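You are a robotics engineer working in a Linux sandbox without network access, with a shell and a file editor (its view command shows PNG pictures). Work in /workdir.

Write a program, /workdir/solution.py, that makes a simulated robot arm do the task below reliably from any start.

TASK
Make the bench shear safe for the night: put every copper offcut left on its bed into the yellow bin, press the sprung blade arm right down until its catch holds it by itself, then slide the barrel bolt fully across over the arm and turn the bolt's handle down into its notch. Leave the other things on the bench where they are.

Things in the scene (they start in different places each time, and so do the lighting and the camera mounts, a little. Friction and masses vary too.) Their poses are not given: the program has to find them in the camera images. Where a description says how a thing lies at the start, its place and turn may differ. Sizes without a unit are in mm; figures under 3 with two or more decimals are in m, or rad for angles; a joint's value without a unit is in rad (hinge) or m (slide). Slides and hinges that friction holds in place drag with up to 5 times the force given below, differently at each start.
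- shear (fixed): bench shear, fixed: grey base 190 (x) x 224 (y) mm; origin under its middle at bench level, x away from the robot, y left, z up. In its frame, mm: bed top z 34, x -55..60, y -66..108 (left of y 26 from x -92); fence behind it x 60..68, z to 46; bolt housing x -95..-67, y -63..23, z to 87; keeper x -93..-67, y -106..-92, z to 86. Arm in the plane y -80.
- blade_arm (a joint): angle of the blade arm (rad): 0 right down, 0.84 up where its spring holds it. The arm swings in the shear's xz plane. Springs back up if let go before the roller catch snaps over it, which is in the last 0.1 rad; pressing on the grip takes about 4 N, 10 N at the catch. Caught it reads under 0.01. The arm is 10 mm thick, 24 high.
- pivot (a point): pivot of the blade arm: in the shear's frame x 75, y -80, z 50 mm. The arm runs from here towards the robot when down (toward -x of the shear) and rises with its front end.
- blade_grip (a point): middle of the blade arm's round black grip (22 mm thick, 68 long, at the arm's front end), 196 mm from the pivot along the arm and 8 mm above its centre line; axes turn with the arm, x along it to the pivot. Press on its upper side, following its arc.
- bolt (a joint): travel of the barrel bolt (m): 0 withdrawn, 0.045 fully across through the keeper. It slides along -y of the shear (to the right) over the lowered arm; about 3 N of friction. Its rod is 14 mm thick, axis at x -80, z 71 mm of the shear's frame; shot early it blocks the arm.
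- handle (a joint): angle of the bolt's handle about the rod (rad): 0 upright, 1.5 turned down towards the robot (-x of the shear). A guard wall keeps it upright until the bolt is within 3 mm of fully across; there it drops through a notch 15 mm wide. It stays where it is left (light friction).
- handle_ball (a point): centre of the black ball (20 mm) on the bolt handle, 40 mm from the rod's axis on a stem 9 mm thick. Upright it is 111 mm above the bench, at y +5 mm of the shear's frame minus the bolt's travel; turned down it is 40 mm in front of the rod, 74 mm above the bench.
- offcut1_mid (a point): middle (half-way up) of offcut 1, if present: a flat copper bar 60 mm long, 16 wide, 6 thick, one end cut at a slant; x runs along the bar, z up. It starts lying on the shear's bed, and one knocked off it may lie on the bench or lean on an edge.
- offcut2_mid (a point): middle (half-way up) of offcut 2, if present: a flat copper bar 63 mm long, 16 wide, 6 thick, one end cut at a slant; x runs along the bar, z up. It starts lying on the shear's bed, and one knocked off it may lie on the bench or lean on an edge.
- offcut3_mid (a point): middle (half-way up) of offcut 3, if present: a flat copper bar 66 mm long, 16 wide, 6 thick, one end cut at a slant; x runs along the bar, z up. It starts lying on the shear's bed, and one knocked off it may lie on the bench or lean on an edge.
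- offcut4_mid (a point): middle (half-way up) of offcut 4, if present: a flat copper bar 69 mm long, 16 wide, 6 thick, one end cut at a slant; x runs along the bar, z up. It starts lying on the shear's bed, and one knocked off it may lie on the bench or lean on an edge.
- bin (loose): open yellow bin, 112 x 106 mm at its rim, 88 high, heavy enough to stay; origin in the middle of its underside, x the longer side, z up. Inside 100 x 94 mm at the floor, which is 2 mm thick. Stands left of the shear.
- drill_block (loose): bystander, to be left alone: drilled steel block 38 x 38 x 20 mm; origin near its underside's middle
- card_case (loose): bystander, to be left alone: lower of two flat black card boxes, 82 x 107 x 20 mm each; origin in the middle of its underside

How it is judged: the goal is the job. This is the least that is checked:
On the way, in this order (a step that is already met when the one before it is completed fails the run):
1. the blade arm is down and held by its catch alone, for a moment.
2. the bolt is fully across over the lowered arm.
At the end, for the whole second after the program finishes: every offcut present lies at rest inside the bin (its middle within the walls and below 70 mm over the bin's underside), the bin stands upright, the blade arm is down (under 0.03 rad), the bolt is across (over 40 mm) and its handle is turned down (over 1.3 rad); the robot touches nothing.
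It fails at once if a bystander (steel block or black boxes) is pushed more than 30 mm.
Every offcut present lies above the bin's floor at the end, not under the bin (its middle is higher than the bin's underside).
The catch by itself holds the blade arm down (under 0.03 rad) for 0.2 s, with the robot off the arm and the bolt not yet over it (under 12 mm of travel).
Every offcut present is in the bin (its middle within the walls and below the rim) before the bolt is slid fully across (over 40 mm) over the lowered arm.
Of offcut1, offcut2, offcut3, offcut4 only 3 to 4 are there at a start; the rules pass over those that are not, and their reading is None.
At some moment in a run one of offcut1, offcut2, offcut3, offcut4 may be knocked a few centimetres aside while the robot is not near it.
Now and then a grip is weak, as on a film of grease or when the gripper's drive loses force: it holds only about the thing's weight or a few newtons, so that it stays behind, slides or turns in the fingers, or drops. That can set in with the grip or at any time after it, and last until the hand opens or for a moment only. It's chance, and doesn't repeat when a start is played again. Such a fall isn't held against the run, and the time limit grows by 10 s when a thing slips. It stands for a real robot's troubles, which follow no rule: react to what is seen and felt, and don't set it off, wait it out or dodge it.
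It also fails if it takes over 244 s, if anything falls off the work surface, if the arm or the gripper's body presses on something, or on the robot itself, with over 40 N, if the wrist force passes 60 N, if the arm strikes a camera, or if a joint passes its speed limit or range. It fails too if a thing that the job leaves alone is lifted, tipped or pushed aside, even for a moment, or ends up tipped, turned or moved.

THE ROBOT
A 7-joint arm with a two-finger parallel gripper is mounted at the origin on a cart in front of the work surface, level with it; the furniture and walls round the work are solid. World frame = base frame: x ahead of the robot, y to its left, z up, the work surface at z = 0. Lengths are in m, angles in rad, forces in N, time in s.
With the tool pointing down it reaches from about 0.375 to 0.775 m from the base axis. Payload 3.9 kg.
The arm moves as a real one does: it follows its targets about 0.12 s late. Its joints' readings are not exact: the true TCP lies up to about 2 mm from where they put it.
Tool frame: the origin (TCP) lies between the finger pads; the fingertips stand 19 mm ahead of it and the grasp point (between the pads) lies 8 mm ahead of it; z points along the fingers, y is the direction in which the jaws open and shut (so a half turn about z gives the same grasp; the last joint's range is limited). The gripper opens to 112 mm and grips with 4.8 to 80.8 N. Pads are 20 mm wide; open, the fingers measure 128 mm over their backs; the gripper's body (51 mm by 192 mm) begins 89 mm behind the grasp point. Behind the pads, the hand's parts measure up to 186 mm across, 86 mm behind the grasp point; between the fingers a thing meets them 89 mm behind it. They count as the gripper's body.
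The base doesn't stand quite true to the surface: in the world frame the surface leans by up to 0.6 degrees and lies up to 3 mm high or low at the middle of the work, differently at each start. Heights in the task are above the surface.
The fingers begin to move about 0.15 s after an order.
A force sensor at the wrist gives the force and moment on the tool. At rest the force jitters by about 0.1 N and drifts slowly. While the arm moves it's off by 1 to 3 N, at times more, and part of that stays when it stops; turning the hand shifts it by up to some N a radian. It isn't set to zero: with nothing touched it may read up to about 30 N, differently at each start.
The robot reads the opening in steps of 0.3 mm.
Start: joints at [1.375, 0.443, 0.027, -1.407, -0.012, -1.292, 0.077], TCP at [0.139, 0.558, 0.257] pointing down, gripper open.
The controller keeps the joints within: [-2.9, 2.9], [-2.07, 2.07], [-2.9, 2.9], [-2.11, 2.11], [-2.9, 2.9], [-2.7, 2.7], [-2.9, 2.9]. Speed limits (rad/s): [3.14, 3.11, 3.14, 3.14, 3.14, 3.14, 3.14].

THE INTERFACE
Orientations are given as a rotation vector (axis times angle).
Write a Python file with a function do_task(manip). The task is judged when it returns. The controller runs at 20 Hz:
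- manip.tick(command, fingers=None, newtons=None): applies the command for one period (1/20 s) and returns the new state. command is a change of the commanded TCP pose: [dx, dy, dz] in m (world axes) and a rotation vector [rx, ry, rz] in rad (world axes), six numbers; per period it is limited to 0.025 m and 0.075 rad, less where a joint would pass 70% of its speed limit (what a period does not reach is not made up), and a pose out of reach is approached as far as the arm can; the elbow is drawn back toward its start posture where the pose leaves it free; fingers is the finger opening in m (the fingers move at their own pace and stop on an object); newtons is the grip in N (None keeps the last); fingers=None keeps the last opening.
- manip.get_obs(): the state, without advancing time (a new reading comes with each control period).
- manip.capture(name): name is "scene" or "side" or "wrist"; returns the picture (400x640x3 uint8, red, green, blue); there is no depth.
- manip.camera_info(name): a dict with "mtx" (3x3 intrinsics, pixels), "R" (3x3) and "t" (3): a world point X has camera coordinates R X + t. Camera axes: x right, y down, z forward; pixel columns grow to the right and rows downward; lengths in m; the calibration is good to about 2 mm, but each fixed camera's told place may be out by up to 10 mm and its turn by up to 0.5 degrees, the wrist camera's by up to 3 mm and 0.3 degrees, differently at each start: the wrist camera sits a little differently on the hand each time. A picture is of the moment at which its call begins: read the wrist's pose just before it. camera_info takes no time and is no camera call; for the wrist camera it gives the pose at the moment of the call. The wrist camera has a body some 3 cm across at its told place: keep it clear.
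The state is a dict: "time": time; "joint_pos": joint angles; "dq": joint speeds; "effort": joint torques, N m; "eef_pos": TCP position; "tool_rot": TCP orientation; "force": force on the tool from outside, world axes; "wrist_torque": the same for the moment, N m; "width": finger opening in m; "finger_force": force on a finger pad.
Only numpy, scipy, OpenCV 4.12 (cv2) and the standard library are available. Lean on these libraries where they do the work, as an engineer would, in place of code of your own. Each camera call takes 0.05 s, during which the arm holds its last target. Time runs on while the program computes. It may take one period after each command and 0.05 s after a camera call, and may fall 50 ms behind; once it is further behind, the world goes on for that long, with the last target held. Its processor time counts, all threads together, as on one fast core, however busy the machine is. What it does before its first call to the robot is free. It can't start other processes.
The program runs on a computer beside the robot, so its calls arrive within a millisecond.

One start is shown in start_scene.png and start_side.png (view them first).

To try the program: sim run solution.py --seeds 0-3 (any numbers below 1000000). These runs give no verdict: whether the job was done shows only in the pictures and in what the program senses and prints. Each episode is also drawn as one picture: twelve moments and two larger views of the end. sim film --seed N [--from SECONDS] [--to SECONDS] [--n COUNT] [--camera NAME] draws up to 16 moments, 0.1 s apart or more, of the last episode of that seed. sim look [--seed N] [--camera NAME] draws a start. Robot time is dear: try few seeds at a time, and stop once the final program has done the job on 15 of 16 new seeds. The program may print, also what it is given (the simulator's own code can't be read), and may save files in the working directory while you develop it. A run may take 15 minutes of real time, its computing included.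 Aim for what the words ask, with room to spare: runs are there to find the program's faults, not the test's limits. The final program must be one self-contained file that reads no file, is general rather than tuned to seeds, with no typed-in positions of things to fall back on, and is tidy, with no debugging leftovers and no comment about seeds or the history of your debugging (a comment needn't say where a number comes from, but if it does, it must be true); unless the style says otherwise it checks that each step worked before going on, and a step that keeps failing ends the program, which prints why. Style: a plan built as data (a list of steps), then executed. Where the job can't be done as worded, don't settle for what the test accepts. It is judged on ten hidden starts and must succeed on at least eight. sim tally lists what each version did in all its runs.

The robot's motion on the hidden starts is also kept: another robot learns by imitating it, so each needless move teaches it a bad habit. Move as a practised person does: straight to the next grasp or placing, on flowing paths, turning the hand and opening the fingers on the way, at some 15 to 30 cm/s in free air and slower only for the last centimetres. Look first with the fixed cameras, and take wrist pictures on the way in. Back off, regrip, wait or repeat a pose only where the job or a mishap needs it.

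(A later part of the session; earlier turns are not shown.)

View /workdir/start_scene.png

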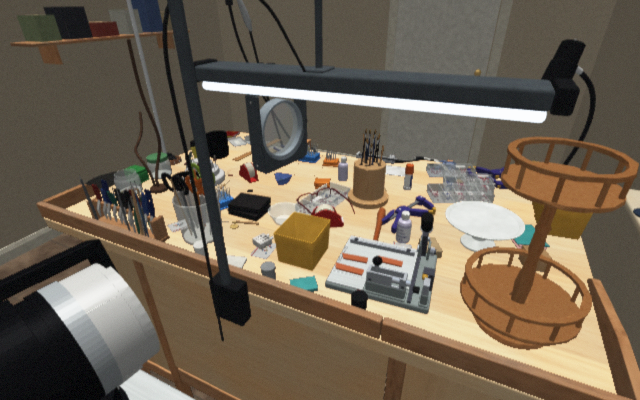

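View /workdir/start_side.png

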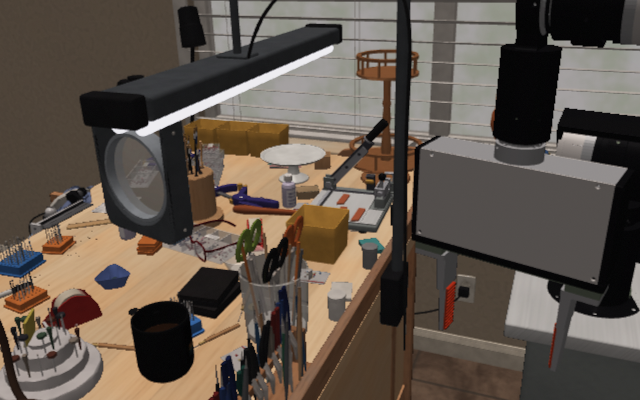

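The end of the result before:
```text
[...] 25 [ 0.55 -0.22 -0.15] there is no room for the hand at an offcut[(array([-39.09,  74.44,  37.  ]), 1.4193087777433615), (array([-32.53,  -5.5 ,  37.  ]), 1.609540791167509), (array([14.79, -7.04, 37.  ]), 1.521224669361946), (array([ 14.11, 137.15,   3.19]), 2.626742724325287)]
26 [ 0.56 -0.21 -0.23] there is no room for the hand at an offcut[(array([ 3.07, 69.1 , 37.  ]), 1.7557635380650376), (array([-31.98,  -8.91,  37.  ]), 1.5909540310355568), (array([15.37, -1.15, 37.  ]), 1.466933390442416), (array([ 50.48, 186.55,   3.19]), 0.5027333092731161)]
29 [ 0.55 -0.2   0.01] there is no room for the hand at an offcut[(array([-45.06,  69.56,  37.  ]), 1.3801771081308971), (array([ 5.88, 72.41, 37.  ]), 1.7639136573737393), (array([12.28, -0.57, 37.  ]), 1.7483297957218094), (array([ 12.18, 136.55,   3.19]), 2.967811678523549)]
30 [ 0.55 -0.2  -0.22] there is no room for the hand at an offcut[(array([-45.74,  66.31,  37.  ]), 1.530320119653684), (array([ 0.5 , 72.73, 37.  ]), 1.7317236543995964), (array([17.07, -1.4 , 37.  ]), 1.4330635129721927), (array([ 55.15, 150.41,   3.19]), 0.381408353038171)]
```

```bash
cd /workdir && sed -n 1,620p solution.py
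```

```bash
cd /workdir && sed -n '620,$p' solution.py; cat mc.py dev.py dev2.py
```

```text
"""Make the bench shear safe: bin the offcuts, latch the blade arm, shoot and lock the bolt.

Units are m, rad, N and s. A hand pose is [x, y, z, yaw, tilt_x, tilt_y] in the world: the hand
points down, is turned by yaw, and is then tilted by the rotation vector (tilt_x, tilt_y, 0).
The shear, the bin and the offcuts are found in the pictures. Only the fixed furniture that the
arm must keep clear of (the lamp and the carousel) is given by position.
"""
import itertools
from collections import deque, namedtuple

import cv2
import numpy as np
from scipy.interpolate import CubicSpline
from scipy.optimize import least_squares
from scipy.spatial import ConvexHull
from scipy.spatial.transform import Rotation

cv2.setNumThreads(1)

DT = 0.05
UP = np.array([0.0, 0.0, 1.0])
FAST, NEAR, CREEP = 0.27, 0.15, 0.04        # speeds: free air, close to things, last centimetres
TURN_RATE = 1.1
TRIES = 3


class Failure(Exception):
    """A step did not work; the text says why."""


def mm(*values):
    return np.array(values, float) / 1000


def corners(xs, ys, zs):
    """All combinations of the given coordinates (mm), as points in m."""
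    return np.array(list(itertools.product(xs, ys, zs)), float) / 1000


def wrap(angle, period=2 * np.pi):
    return (angle + period / 2) % period - period / 2


# ---------------------------------------------------------------------------------------------
# The shear, in its own frame
# ---------------------------------------------------------------------------------------------
BED_Z = 0.034
BED_OUTLINE = mm((-92.5, 108), (92.5, 108), (92.5, -65.6), (-55.2, -65.6), (-55.2, 26.3), (-92.5, 26.3))
SHEAR_BLOCKS = [                            # x from, x to, y from, y to, top (mm)
    (-95, 95, -112, 112, 16),               # base
    (-55, 95, -72, 112, 34),                # bed
    (-95, -55, 26, 112, 34),
    (60, 68, -66, 100, 48),                 # fence
    (-97, -67, -68, 23, 90),                # bolt housing
    (-90, -70, -5, 15, 121),                # handle
    (-93, -67, -106, -92, 86),              # keeper
    (-52, -24, -108, -84, 76),              # catch
    (58, 94, -104, -60, 72),                # pivot bracket
]
PIVOT = mm(75, -80, 50)
BLADE_UP = 0.84
BOLT_TRAVEL = 0.045
HANDLE_DOWN = 1.5
BALL_SIZE = 0.02
BAR_WIDTH, BAR_THICK = 0.016, 0.006
BIN_HEIGHT = 0.088
BIN_CORNERS = np.r_[corners((-56, 56), (-53, 53), [88]), corners((-52, 52), (-49, 49), [0])]


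def blade_point(angle, along, above):
    """The point `along` the blade arm from its pivot and `above` its centre line."""
    c, s = np.cos(angle), np.sin(angle)
    return PIVOT + np.stack(np.broadcast_arrays(above * s - along * c, 0.0,
                                                along * s + above * c), -1)


def ball_point(travel, angle):
    """Centre of the bolt handle's ball."""
    return np.stack(np.broadcast_arrays(-0.080 - 0.040 * np.sin(angle), 0.005 - travel,
                                        0.071 + 0.040 * np.cos(angle)), -1)


def off_bed(point):
    """How far a point lies outside the bed's outline (negative inside)."""
    return -cv2.pointPolygonTest(BED_OUTLINE.astype(np.float32), tuple(map(float, point[:2])), True)


class Frame:
    """Where a thing stands in the world: [x, y, z, yaw, tilt_x, tilt_y]."""

    def __init__(self, pose):
        self.pose = np.array(pose, float)
        self.origin, self.yaw = self.pose[:3], self.pose[3]
        self.rot = (Rotation.from_rotvec([*self.pose[4:], 0])
                    * Rotation.from_rotvec([0, 0, self.yaw])).as_matrix()

    def world(self, points):
        return points @ self.rot.T + self.origin

    def local(self, points):
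        return (points - self.origin) @ self.rot


# ---------------------------------------------------------------------------------------------
# The robot and the furniture round it
# ---------------------------------------------------------------------------------------------
TIP = 0.019                                 # fingertips ahead of the TCP
JOINT_AXES = np.array([[0, 0, 1], [0, 1, 0], [0, 0, 1], [0, -1, 0], [0, 0, 1], [0, -1, 0], [0, 0, 1.]])
LINKS = mm((0, 76.4, 276.6), (0, 0, 465.6), (0, -68.7, 0), (0, 0, 386.9), (0, -46.3, 0),
           (0, 0, 332.4), (0, 0, 0))
JOINT_RANGE = np.array([2.9, 2.07, 2.9, 2.11, 2.9, 2.7, 2.9])
REST_POSTURE = np.array([1.375, 0.443, 0.027, -1.407, -0.012, -1.292, 0.077])
REST_PULL = np.array([0, 0.02, 0.028, 0.025, 0.025, 0.03, 0])    # the controller's, per period
ARM_PARTS = [                               # joint frame, box from, box to, rounding
    (2, mm(0, 0, -400), mm(0, 0, -50), 0.055),          # upper arm
    (3, mm(-46, -20, -30), mm(46, 150, 30), 0.0),       # elbow motor
    (3, mm(-32, -20, -46), mm(32, 152, 78), 0.0),       # elbow bracket
    (3, mm(0, 0, 0), mm(0, 0, 387), 0.040),             # forearm
    (5, mm(0, 0, 0), mm(0, 80, 0), 0.036),              # wrist motor
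    (6, mm(0, 0, -332), mm(0, 0, -200), 0.030),         # wrist
    (6, mm(-26, -96, -205), mm(26, 96, -78), 0.0),      # gripper body
    (6, mm(-66, -6, -172), mm(-66, -6, -172), 0.022),   # wrist camera
]
_RING = np.linspace(0, 2 * np.pi, 16, endpoint=False)
FURNITURE = np.r_[                          # spheres: x, y, z, radius
    np.linspace(mm(368, 94, 300, 14), mm(370, 88, 550, 14), 11),        # lamp post
    np.linspace(mm(370, 88, 570, 21), mm(370, 88, 608, 21), 3),         # its cap
    np.linspace(mm(395, 84, 600, 18), mm(728, 30, 600, 18), 12),        # lamp arm
    np.linspace(mm(705, -420, 385, 26), mm(705, 140, 385, 26), 22),     # light bar
    mm(562, -505, 308, 32) + 0.07 * np.c_[np.cos(_RING), np.sin(_RING), 0 * _RING, 0 * _RING],
]
ARM_GAP_WANTED, ARM_GAP_LEAST = 0.024, 0.011
FRONT_RAIL = corners((300, 420), (-500, 250), (0, 40))      # the bench's front edge

# The lamp post stands in the arm's swing and a screen stands close behind the elbow, so the hand
# comes to the work between the base and the post, at the height of the post's top.
WAY_ROUND_LAMP = np.array([
    [0.199, 0.438, 0.394, 1.125, -0.063, 0.335],
    [0.224, 0.234, 0.583, 0.951, 0.000, 0.360],
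    [0.250, 0.061, 0.640, 0.903, 0.131, 0.185],
    [0.324, -0.094, 0.553, 0.900, 0.212, 0.095],
    [0.420, -0.173, 0.396, 1.005, 0.193, 0.143],
    [0.490, -0.175, 0.275, 1.280, 0.230, 0.080],
])


def hand_rotation(pose):
    pose = np.asarray(pose)
    turn = Rotation.from_rotvec(pose[..., 3:4] * UP) * Rotation.from_rotvec([np.pi, 0, 0])
    return Rotation.from_rotvec(pose[..., [4, 5, 5]] * [1, 1, 0]) * turn


def hand_pose(point, yaw, tilt=(0, 0), ahead=TIP):
    """The pose that puts the spot `ahead` of the TCP, on the hand's axis, at `point`."""
    pose = np.r_[point, yaw, tilt]
    pose[:3] -= hand_rotation(pose).apply([0, 0, ahead])
    return pose


def raised(pose, height):
    return pose + [0, 0, height, 0, 0, 0]


def travel_time(a, b, speed):
    step = b - a
    return np.maximum(np.linalg.norm(step[..., :3], axis=-1) / speed,
                      np.linalg.norm(step[..., 3:], axis=-1) / TURN_RATE)


def kinematics(q):
    """Origins (8, N, 3; the last is the TCP) and rotations (7, N, 3, 3) of the joint frames."""
    turns = Rotation.from_rotvec((q.T[:, :, None] * JOINT_AXES[:, None]).reshape(-1, 3))
    rots = np.array(list(itertools.accumulate(turns.as_matrix().reshape(7, -1, 3, 3), np.matmul)))
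    links = np.einsum('jnab,jb->jna', rots, LINKS)
    return np.concatenate([0 * links[:1], np.cumsum(links, 0)]), rots


def follow(q, poses, periods):
    """The postures (N, 7) the controller takes when sent to `poses` over so many periods."""
    goal = hand_rotation(poses) * Rotation.from_rotvec([0, 0, np.pi])
    pull = (1 - np.exp(-REST_PULL * periods[:, None])) * (REST_POSTURE - q)
    for _ in range(2):
        origins, rots = kinematics(q)
        axes = np.einsum('jnab,jb->jna', rots, JOINT_AXES)
        jac = np.concatenate([np.cross(axes, origins[7] - origins[:7]), axes], 2).transpose(1, 2, 0)
        error = np.c_[poses[:, :3] - origins[7],
                      (goal * Rotation.from_matrix(rots[6]).inv()).as_rotvec()]
        error -= np.einsum('nij,nj->ni', jac, pull)
        gain = np.linalg.solve(jac @ jac.transpose(0, 2, 1) + 1e-5 * np.eye(6), error[..., None])
        q, pull = q + pull + (jac * gain).sum(1), 0 * pull
    return q


def arm_clearance(q):
    """Least gap between arm and furniture; the way to a joint's limit counts as a gap too."""
    origins, rots = kinematics(q)
    gap = 0.15 * (JOINT_RANGE - np.abs(q)).min(1)
    for joint, low, high, rounding in ARM_PARTS:
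        points = (FURNITURE[:, :3] - origins[joint if joint < 6 else 7][:, None]) @ rots[joint]
        outside = np.maximum(low - points, points - high)
        distance = np.sqrt((np.maximum(outside, 0) ** 2).sum(2))
        gap = np.minimum(gap, (distance - FURNITURE[:, 3]).min(1) - rounding)
    return gap


def route_clearance(q, routes):
    """The arm's clearance at each pose of N routes (N, poses, 6) that start at posture q."""
    postures = [np.tile(q, (len(routes), 1))]
    for before, pose in zip(routes.swapaxes(0, 1), routes.swapaxes(0, 1)[1:]):
        postures.append(follow(postures[-1], pose, travel_time(before, pose, NEAR) / DT))
    postures.append(follow(postures[-1], routes[:, -1], np.full(len(routes), 15)))      # a dwell
    return arm_clearance(np.concatenate(postures[1:])).reshape(-1, len(routes)).T


class Arm:
    """Plays a queue of set points through a moving average, which rounds corners and starts."""
    SMOOTHING = np.convolve(np.ones(5) / 5, np.ones(3) / 3)

    def __init__(self, manip):
        self.manip = manip
        self.state = manip.get_obs()
        self.rotation = Rotation.from_rotvec(self.state['tool_rot'])
        heading = self.rotation.apply([1, 0, 0])
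        self.command = np.r_[self.position, np.arctan2(heading[1], heading[0]), 0, 0]
        self.opening, self.newtons = None, None
        self.halt()

    position = property(lambda self: self.state['eef_pos'])
    force = property(lambda self: self.state['force'])
    width = property(lambda self: self.state['width'])
    posture = property(lambda self: self.state['joint_pos'])
    setpoint = property(lambda self: self.recent[-1])

    def halt(self, pose=None):
        """Drop the rest of the path and hold `pose` (by default the present command)."""
        self.queue = deque()
        self.recent = deque([self.command if pose is None else pose] * len(self.SMOOTHING),
                            len(self.SMOOTHING))

    def fingers(self, opening, newtons=None):
        self.opening, self.newtons = opening, newtons

    def plan(self, *legs):
        """Replace the rest of the path by legs (poses, speed), without a stop in between."""
        poses, times = [self.setpoint], [0.0]
        for leg, speed in legs:
            for pose in np.atleast_2d(leg):
                times.append(times[-1] + travel_time(poses[-1], pose, speed) + 1e-6)
                poses.append(pose)
        ticks = np.arange(1, np.ceil(times[-1] / DT) + 1) * DT
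        self.queue = deque(np.array([np.interp(ticks, times, c) for c in np.transpose(poses)]).T)

    def tick(self):
        self.recent.append(self.queue.popleft() if self.queue else self.setpoint)
        pose = self.SMOOTHING @ np.array(self.recent)
        rotation = hand_rotation(pose)
        change = np.r_[pose[:3] - self.command[:3], (rotation * self.rotation.inv()).as_rotvec()]
        self.state = self.manip.tick(change, self.opening, self.newtons)
        self.command, self.rotation = pose, rotation

    def run(self, until=lambda: False):
        """Move until the condition holds (True) or the path has been sent in full (False)."""
        while not until():
            if not self.queue and np.abs(self.command - self.setpoint).max() < 1e-6:
                return False
            self.tick()
        return True

    def wait(self, seconds, until=lambda: False):
        for _ in range(round(seconds / DT)):
            if until():
                return True
            self.tick()
        return until()

    def feeler(self, direction, newtons):
        """A condition: the force along `direction` has grown by so much since now."""
        start = self.force.copy()
        return lambda: (self.force - start) @ direction > newtons

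    def stop_here(self, offset=0.0):
        """Take the load off after a contact: hold the place that the hand has really reached."""
        self.halt(np.r_[self.position + offset, self.command[3:]])

    def close(self, newtons):
        """Close the fingers until they press on something or meet; returns the opening."""
        self.fingers(0.0, newtons)
        self.wait(0.7, lambda: self.state['finger_force'] > 0.5 * newtons or self.width < 0.002)
        return self.width


# ---------------------------------------------------------------------------------------------
# Pictures
# ---------------------------------------------------------------------------------------------
PAD_FACING = corners((-8.8, 8.8), (0, 2.6), (-35, 14.5))     # a pad's red part, from its face
BODY_ROW = 281                              # the gripper's body hides the wrist picture below this


class View:
    """A picture with its calibration."""

    def __init__(self, image, info):
        self.image, self.mtx = image, np.array(info['mtx'])
        self.rot, self.eye = np.array(info['R']), -np.array(info['R']).T @ info['t']
        self.seen = np.zeros(image.shape[:2], np.uint8)
        self.seen[2:-2, 2:-2] = 1

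    def project(self, points):
        pixels = (points - self.eye) @ self.rot.T @ self.mtx.T
        return pixels[..., :2] / pixels[..., 2:]

    def hide(self, points):
        """Mark what lies behind a convex body as not seen."""
        outline = cv2.convexHull(np.round(self.project(points)).astype(np.int32))
        cv2.fillConvexPoly(self.seen, outline, 0)

    def top_view(self, layer, frame, low, size, step, z):
        """Resample a layer of the picture on the frame's plane z; columns run along its x."""
        plane = np.c_[frame.rot[:, :2] * step, frame.world(np.r_[low, z]) - self.eye]
        return cv2.warpPerspective(layer, self.mtx @ self.rot @ plane, size,
                                   flags=cv2.WARP_INVERSE_MAP | cv2.INTER_LINEAR)

    def hsv(self, white):
        return cv2.cvtColor(self.image.astype(np.float32) / np.float32(white), cv2.COLOR_RGB2HSV)


def sample(layer, pixels):
    """Bilinear samples at pixels (rows, columns, 2)."""
    return cv2.remap(layer, pixels.astype(np.float32), None, cv2.INTER_LINEAR)


def directions(first, last):
    angles = np.radians(np.arange(first, last + 1, 10))
    return np.array([np.cos(angles), np.sin(angles)])


def wrist_camera_offset(view, state):
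    """How far the wrist camera sits from its told place (tool frame), from the two red pads."""
    rot = Rotation.from_rotvec(state['tool_rot']).as_matrix()
    red = (view.image[..., 0] > 1.75 * view.image[..., 1] + 4).astype(np.uint8)
    labels = cv2.connectedComponents(red)[1]
    pads = []
    for side in (-1, 1):
        pad = (PAD_FACING + [0, state['width'] / 2, 0]) * [1, side, 1]
        u, v = view.project(rot @ pad.mean(0) + state['eef_pos']).astype(int)
        counts = np.bincount(labels[v - 15:v + 15, u - 15:u + 15].ravel(), minlength=2)[1:]
        if counts.max() < 200:
            raise Failure('the wrist camera does not show the finger pads')
        across = directions(-190, 40) * [[-side], [1]]
        pixels = np.argwhere(labels == counts.argmax() + 1)[:, ::-1]
        pads.append((pad, across, (pixels @ across).max(0)))

    def misfit(offset):
        return np.concatenate([
            (view.project((pad - offset) @ rot.T + state['eef_pos']) @ across).max(0) - reach
            for pad, across, reach in pads])
    return least_squares(misfit, np.zeros(3), loss='soft_l1', x_scale=0.001).x


def search_shear(view):
    """Rough pose of the shear: a grey plate with warm-coloured bench round it."""
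    red, _, blue = cv2.split(view.image.astype(np.float32) + 1)
    grey = np.clip((0.09 - (red - blue) / (red + blue)) / 0.04, -1, 1)
    low, size, step, half = np.array([0.25, -0.55]), (150, 225), 0.004, 45
    u, v = np.meshgrid(*[np.arange(-half, half + 1) * step * 1000] * 2)
    layers = [view.top_view(grey, Frame(np.zeros(6)), low, size, step, z) for z in (BED_Z, 0.005)]
    best = (-np.inf, None)
    for yaw in np.arange(-0.6, 0.61, 0.05):
        x, y = u * np.cos(yaw) + v * np.sin(yaw), v * np.cos(yaw) - u * np.sin(yaw)
        inside = (np.abs(x) < 93) & (np.abs(y) < 110)
        rim = (np.abs(x) < 118) & (np.abs(y) < 135)
        far = inside * 1.0 - 2.0 * (rim & ~inside & (x > -90) & (y > -60))
        near = inside * 1.0 - 2.0 * (rim & ~inside & ((x < -93) | (y < -110)))
        score = sum(cv2.matchTemplate(layer, shape.astype(np.float32), cv2.TM_CCORR)
                    for layer, shape in zip(layers, (far, near))) / (2 * inside.sum())
        _, value, _, cell = cv2.minMaxLoc(score)
        if value > best[0]:
            best = (value, np.r_[low + (np.array(cell) + half) * step, 0, yaw, 0, 0])
    if best[0] < 0.7:
        raise Failure('the scene camera does not show the shear')
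    return Frame(best[1])


def _bed_edges():
    """Points along the bed's outline with their outward normals."""
    points, normals = [], []
    for a, b in zip(BED_OUTLINE, np.roll(BED_OUTLINE, -1, 0)):
        length = np.linalg.norm(b - a)
        along = (b - a) / length
        for s in np.arange(0.008, length - 0.007, 0.005):
            points.append([*(a + s * along), BED_Z])
            normals.append([-along[1], along[0], 0])
    return np.array(points), np.array(normals)


EDGE_POINTS, EDGE_NORMALS = _bed_edges()


def edge_strength(view, shear, reach):
    """Offsets across the bed's outline, and the fall in brightness at each (points, offsets)."""
    blue = cv2.GaussianBlur(view.image[..., 2].astype(np.float32), (0, 0), 0.6)
    step = np.linalg.norm(view.eye - shear.origin) / view.mtx[0, 0] / 4
    offsets = np.arange(-(reach // step) - 2, reach // step + 3) * step
    lines = view.project(shear.world(EDGE_POINTS[:, None] + offsets[:, None] * EDGE_NORMALS[:, None]))
    profile = sample(blue, lines) * sample(view.seen, lines).all(1)[:, None]
    profile /= np.percentile(profile, 95) + 1
    return offsets[2:-2], (profile[:, :-4] - profile[:, 4:]) * profile[:, :-4]


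def align_shear(view, guess):
    """The pose within some 25 mm of a guess that gathers the most edge along the bed's outline."""
    offsets, strength = edge_strength(view, guess, 0.04)
    strength = cv2.dilate(strength.clip(0, 0.08), np.ones((1, 7)))
    moves = corners(range(-24, 25, 3), range(-24, 25, 3), range(-100, 101, 25))     # x, y, yaw
    shifts = moves @ np.c_[EDGE_NORMALS[:, :2], np.cross(EDGE_POINTS, EDGE_NORMALS)[:, 2]].T
    index = ((shifts - offsets[0]) / (offsets[1] - offsets[0])).astype(int).clip(0, len(offsets) - 1)
    x, y, turn = moves[strength[np.arange(len(strength)), index].sum(1).argmax()]
    return Frame(np.r_[guess.world(np.array([x, y, 0])), guess.yaw + turn, 0, 0])


def fit_shear(view, guess):
    """Refine the shear's pose on the edges of its bright bed; None if too few of them show."""
    spread = np.array([0.002, 0.002, 0.002, 0.01, 0.002, 0.002])
    shear = guess
    for reach in (0.005, 0.003):
        offsets, strength = edge_strength(view, shear, reach)
        good = strength.max(1) > 0.03
        if good.sum() < 25:
            return None
        points, normals = EDGE_POINTS[good], EDGE_NORMALS[good]
        edges = points + offsets[strength.argmax(1)][good, None] * normals
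        found = view.project(shear.world(edges))
        across = (view.project(shear.world(edges + 0.001 * np.cross(normals, UP))) - found)[:, ::-1]
        across *= [1, -1] / np.linalg.norm(across, axis=1, keepdims=True)

        def misfit(change):
            model = view.project(Frame(guess.pose + change * spread).world(points))
            return np.r_[np.arcsinh(3 * ((model - found) * across).sum(1)) / 3, 0.5 * change]
        fit = least_squares(misfit, (shear.pose - guess.pose) / spread, max_nfev=5)
        shear = Frame(guess.pose + fit.x * spread)
    return shear if np.median(np.abs(fit.fun[:-6])) < 0.5 else None


def bed_colour(view, shear):
    """The colour of the bare bed, which serves as white."""
    points = corners(range(-20, 56, 5), range(30, 100, 5), [34])
    colours = sample(view.image, view.project(shear.world(points))[None])[0]
    return np.median(colours[colours[:, 2] >= np.median(colours[:, 2])], 0)


def copper_hue(view, white, shear):
    """The hue of the offcuts that lie on the bed."""
    points = corners(range(-54, 56, 2), range(-60, 105, 2), [37])
    hue, saturation, _ = sample(view.hsv(white), view.project(shear.world(points))[None])[0].T
    coloured = (saturation > 0.35) & (hue < 35)
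    if coloured.sum() < 100:
        raise Failure('no copper shows on the bed')
    return np.median(hue[coloured])


def fit_bin(view, white, shear, guess=None):
    """Pose of the bin from the outline of the largest yellow patch left of the shear."""
    hue, saturation, _ = cv2.split(view.hsv(white))
    zone = np.zeros_like(view.seen)
    if guess is None:
        space = shear.world(corners((-130, 160), (115, 360), (0, 90)))
    else:
        space = guess.world(BIN_CORNERS * [1.6, 1.6, 1])
    cv2.fillConvexPoly(zone, cv2.convexHull(view.project(space).astype(np.int32)), 1)
    warm = ((hue > 29) & (hue < 60)) * zone * view.seen
    if not warm.any():
        return None
    wood, paint = np.percentile(saturation[warm > 0], [20, 95])
    yellow = warm * (saturation > 0.45 * wood + 0.55 * paint)
    yellow = cv2.morphologyEx(yellow, cv2.MORPH_OPEN, np.ones((3, 3), np.uint8))
    patches = cv2.findContours(yellow, cv2.RETR_EXTERNAL, cv2.CHAIN_APPROX_SIMPLE)[0]
    patch = max(patches, key=cv2.contourArea, default=None)
    if patch is None or cv2.contourArea(patch) < 800:
        return None
    outline, across = patch[:, 0], directions(0, 350)
    extremes = outline[(outline @ across).argmax(0)]
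    across = across[:, cv2.erode(view.seen, np.ones((5, 5)))[extremes[:, 1], extremes[:, 0]] > 0]
    reach = (outline @ across).max(0) + 0.3

    def frame(p):
        return Frame([p[0], p[1], shear.origin[2], p[2], 0, 0])

    def misfit(p):
        return (view.project(frame(p).world(BIN_CORNERS)) @ across).max(0) - reach
    if guess is None:
        ray = view.rot.T @ np.linalg.solve(view.mtx, [*outline.mean(0), 1])
        middle = view.eye + ray * (BIN_HEIGHT / 2 - view.eye[2]) / ray[2]
        starts = [[*middle[:2], yaw] for yaw in (-0.4, 0.4)]
    else:
        starts = [guess.pose[[0, 1, 3]]]
    fit = min((least_squares(misfit, p, loss='soft_l1', x_scale=[0.01, 0.01, 0.1], max_nfev=12)
               for p in starts), key=lambda fit: fit.cost)
    return frame(fit.x) if len(reach) > 20 and np.median(np.abs(fit.fun)) < 2 else None


def darkness(view, points):
    """How dark the picture is at each row of world points (0 white .. 1 black)."""
    brightness = view.image.max(2).astype(np.float32)
    return 1 - sample(brightness, view.project(points)).mean(1) / 255


def blade_angle(view, shear, most):
    """The blade arm's angle, up to `most`, from where its black grip is."""
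    angles = np.arange(0, most, 0.02)
    grip = blade_point(angles[:, None], np.linspace(0.185, 0.226, 12), 0.008)
    grip = np.concatenate([grip + mm(0, y, z) for y, z in ((0, 0), (-7, 0), (7, 0), (0, 7), (0, -7))], 1)
    return angles[darkness(view, shear.world(grip)).argmax()]


def ball_likeness(view, centres):
    """How much the picture looks like the black ball at each of the world points."""
    ring = np.c_[np.cos(_RING), np.sin(_RING)] @ view.rot[:2]
    shade = [darkness(view, centres[:, None] + r * ring) for r in (0.003, 0.006, 0.0085, 0.012)]
    return np.mean(shade[:3], 0) - 0.3 * shade[3]


def ball_shift(view, expected, reach):
    """How far, across the line of sight, the ball shows from the expected world point."""
    steps = np.linspace(-reach, reach, 25) * 1000
    shifts = corners(steps, steps, [0]) @ view.rot
    return shifts[ball_likeness(view, expected + shifts).argmax()]


def bolt_state(view, shear):
    """The bolt's travel and its handle's angle, from where the black ball is."""
    states = np.array([(travel, 0) for travel in np.linspace(0, BOLT_TRAVEL, 31)]
                      + [(BOLT_TRAVEL, angle) for angle in np.linspace(0.05, HANDLE_DOWN, 30)])
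    return states[ball_likeness(view, shear.world(ball_point(*states.T))).argmax()]


# ---------------------------------------------------------------------------------------------
# Offcuts, in the shear's frame
# ---------------------------------------------------------------------------------------------
MAP_LOW, MAP_SIZE = mm(-220, -220), (440, 560)      # top views and height maps, 1 mm per cell
BAR_Z = BED_Z + BAR_THICK / 2


def cells(points):
    return (points[..., :2] - MAP_LOW) * 1000


class Bar:
    """An offcut: the two ends of its centre line, solved from the rays they were seen along."""

    def __init__(self, sightings):
        self.sightings = sightings          # (eye, where the ends' rays cut the plane BAR_Z)
        outside = [off_bed(end) for end in sightings[-1][1]]
        if max(outside) < 0.008:
            height, doubt = BAR_Z, 0.0005
        else:
            height, doubt = (BAR_Z if sum(outside) < 0 else 0.012), 0.02
        ends, self.misfit = [], 0.0
        for k in (0, 1):
            rows, values = [UP[None] * 0.001 / doubt], [[height * 0.001 / doubt]]
            for eye, seen in sightings:
                ray = (seen[k] - eye) / np.linalg.norm(seen[k] - eye)
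                rows.append(np.eye(3) - np.outer(ray, ray))
                values.append(rows[-1] @ eye)
            rows, values = np.concatenate(rows), np.concatenate(values)
            ends.append(np.linalg.lstsq(rows, values, rcond=None)[0])
            ends[-1][2] = np.clip(ends[-1][2], BAR_THICK / 2, 0.075)
            self.misfit = max(self.misfit, np.abs(rows @ ends[-1] - values).max())
        self.ends = np.array(ends)
        self.middle, run = self.ends.mean(0), self.ends[1] - self.ends[0]
        self.length, self.yaw = np.linalg.norm(run[:2]), np.arctan2(run[1], run[0])
        self.across = np.array([-np.sin(self.yaw), np.cos(self.yaw), 0])

    def points(self, inset=0.0, count=12):
        """A grid (count, 3, 3) over the bar at mid height, `inset` from its long sides."""
        line = np.linspace(*self.ends, count)
        return line[:, None] + np.outer([-1, 0, 1], self.across) * (BAR_WIDTH / 2 - inset)

    def seen_again(self, sighting):
        """This bar with a further sighting, or None if that is of something else."""
        eye, ends = sighting
        if (ends[1] - ends[0]) @ (self.ends[1] - self.ends[0]) < 0:
            ends = ends[::-1]
        bar = Bar(self.sightings[-2:] + [(eye, ends)])
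        return bar if bar.misfit < 0.003 else None


def split_patch(patch):
    """Centre lines (in cells) of the touching bars that make up a patch, best fitting first."""
    u, v = np.meshgrid(*[np.arange(-36, 37)] * 2)
    patch, lines = patch.astype(np.float32), []
    headings = directions(0, 170).T
    headings = np.r_[headings, headings @ cv2.getRotationMatrix2D((0, 0), 5, 1)[:, :2]]
    shapes = [((np.abs(u * c + v * s) < 28) * np.select(
        [np.abs(v * c - u * s) < 8, np.abs(v * c - u * s) < 11], [1, -0.5])).astype(np.float32)
        for c, s in headings]
    while len(lines) < 4:
        fits = [cv2.minMaxLoc(cv2.filter2D(patch, -1, shape, borderType=cv2.BORDER_CONSTANT))
                for shape in shapes]
        best = int(np.argmax([fit[1] for fit in fits]))
        if fits[best][1] < 330:
            break
        middle, (c, s) = np.array(fits[best][3], float), headings[best]
        lines.append(middle + np.outer([-30, 30], [c, s]))
        cv2.fillConvexPoly(patch, cv2.boxPoints(
            (tuple(middle), (70, 18), np.degrees(np.arctan2(s, c)))).round().astype(np.int32), 0)
    return lines


def sight_bars(copper, seen):
    """Ends (2, 3) of every wholly visible bar in a top view of the copper-coloured parts."""
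    hidden = cv2.dilate(1 - seen, np.ones((5, 5), np.uint8))
    count, labels, stats, centres = cv2.connectedComponentsWithStats(copper)
    lines = []
    for k in range(1, count):
        left, top, wide, high, area = stats[k]
        box = np.s_[top:top + high, left:left + wide]
        patch, (x, y) = labels[box] == k, MAP_LOW + centres[k] / 1000
        if not 220 < area < 4600 or hidden[box][patch].any() or x > 0.115 or y < -0.135:
            continue
        points = np.argwhere(patch)[:, ::-1] + [left, top]
```

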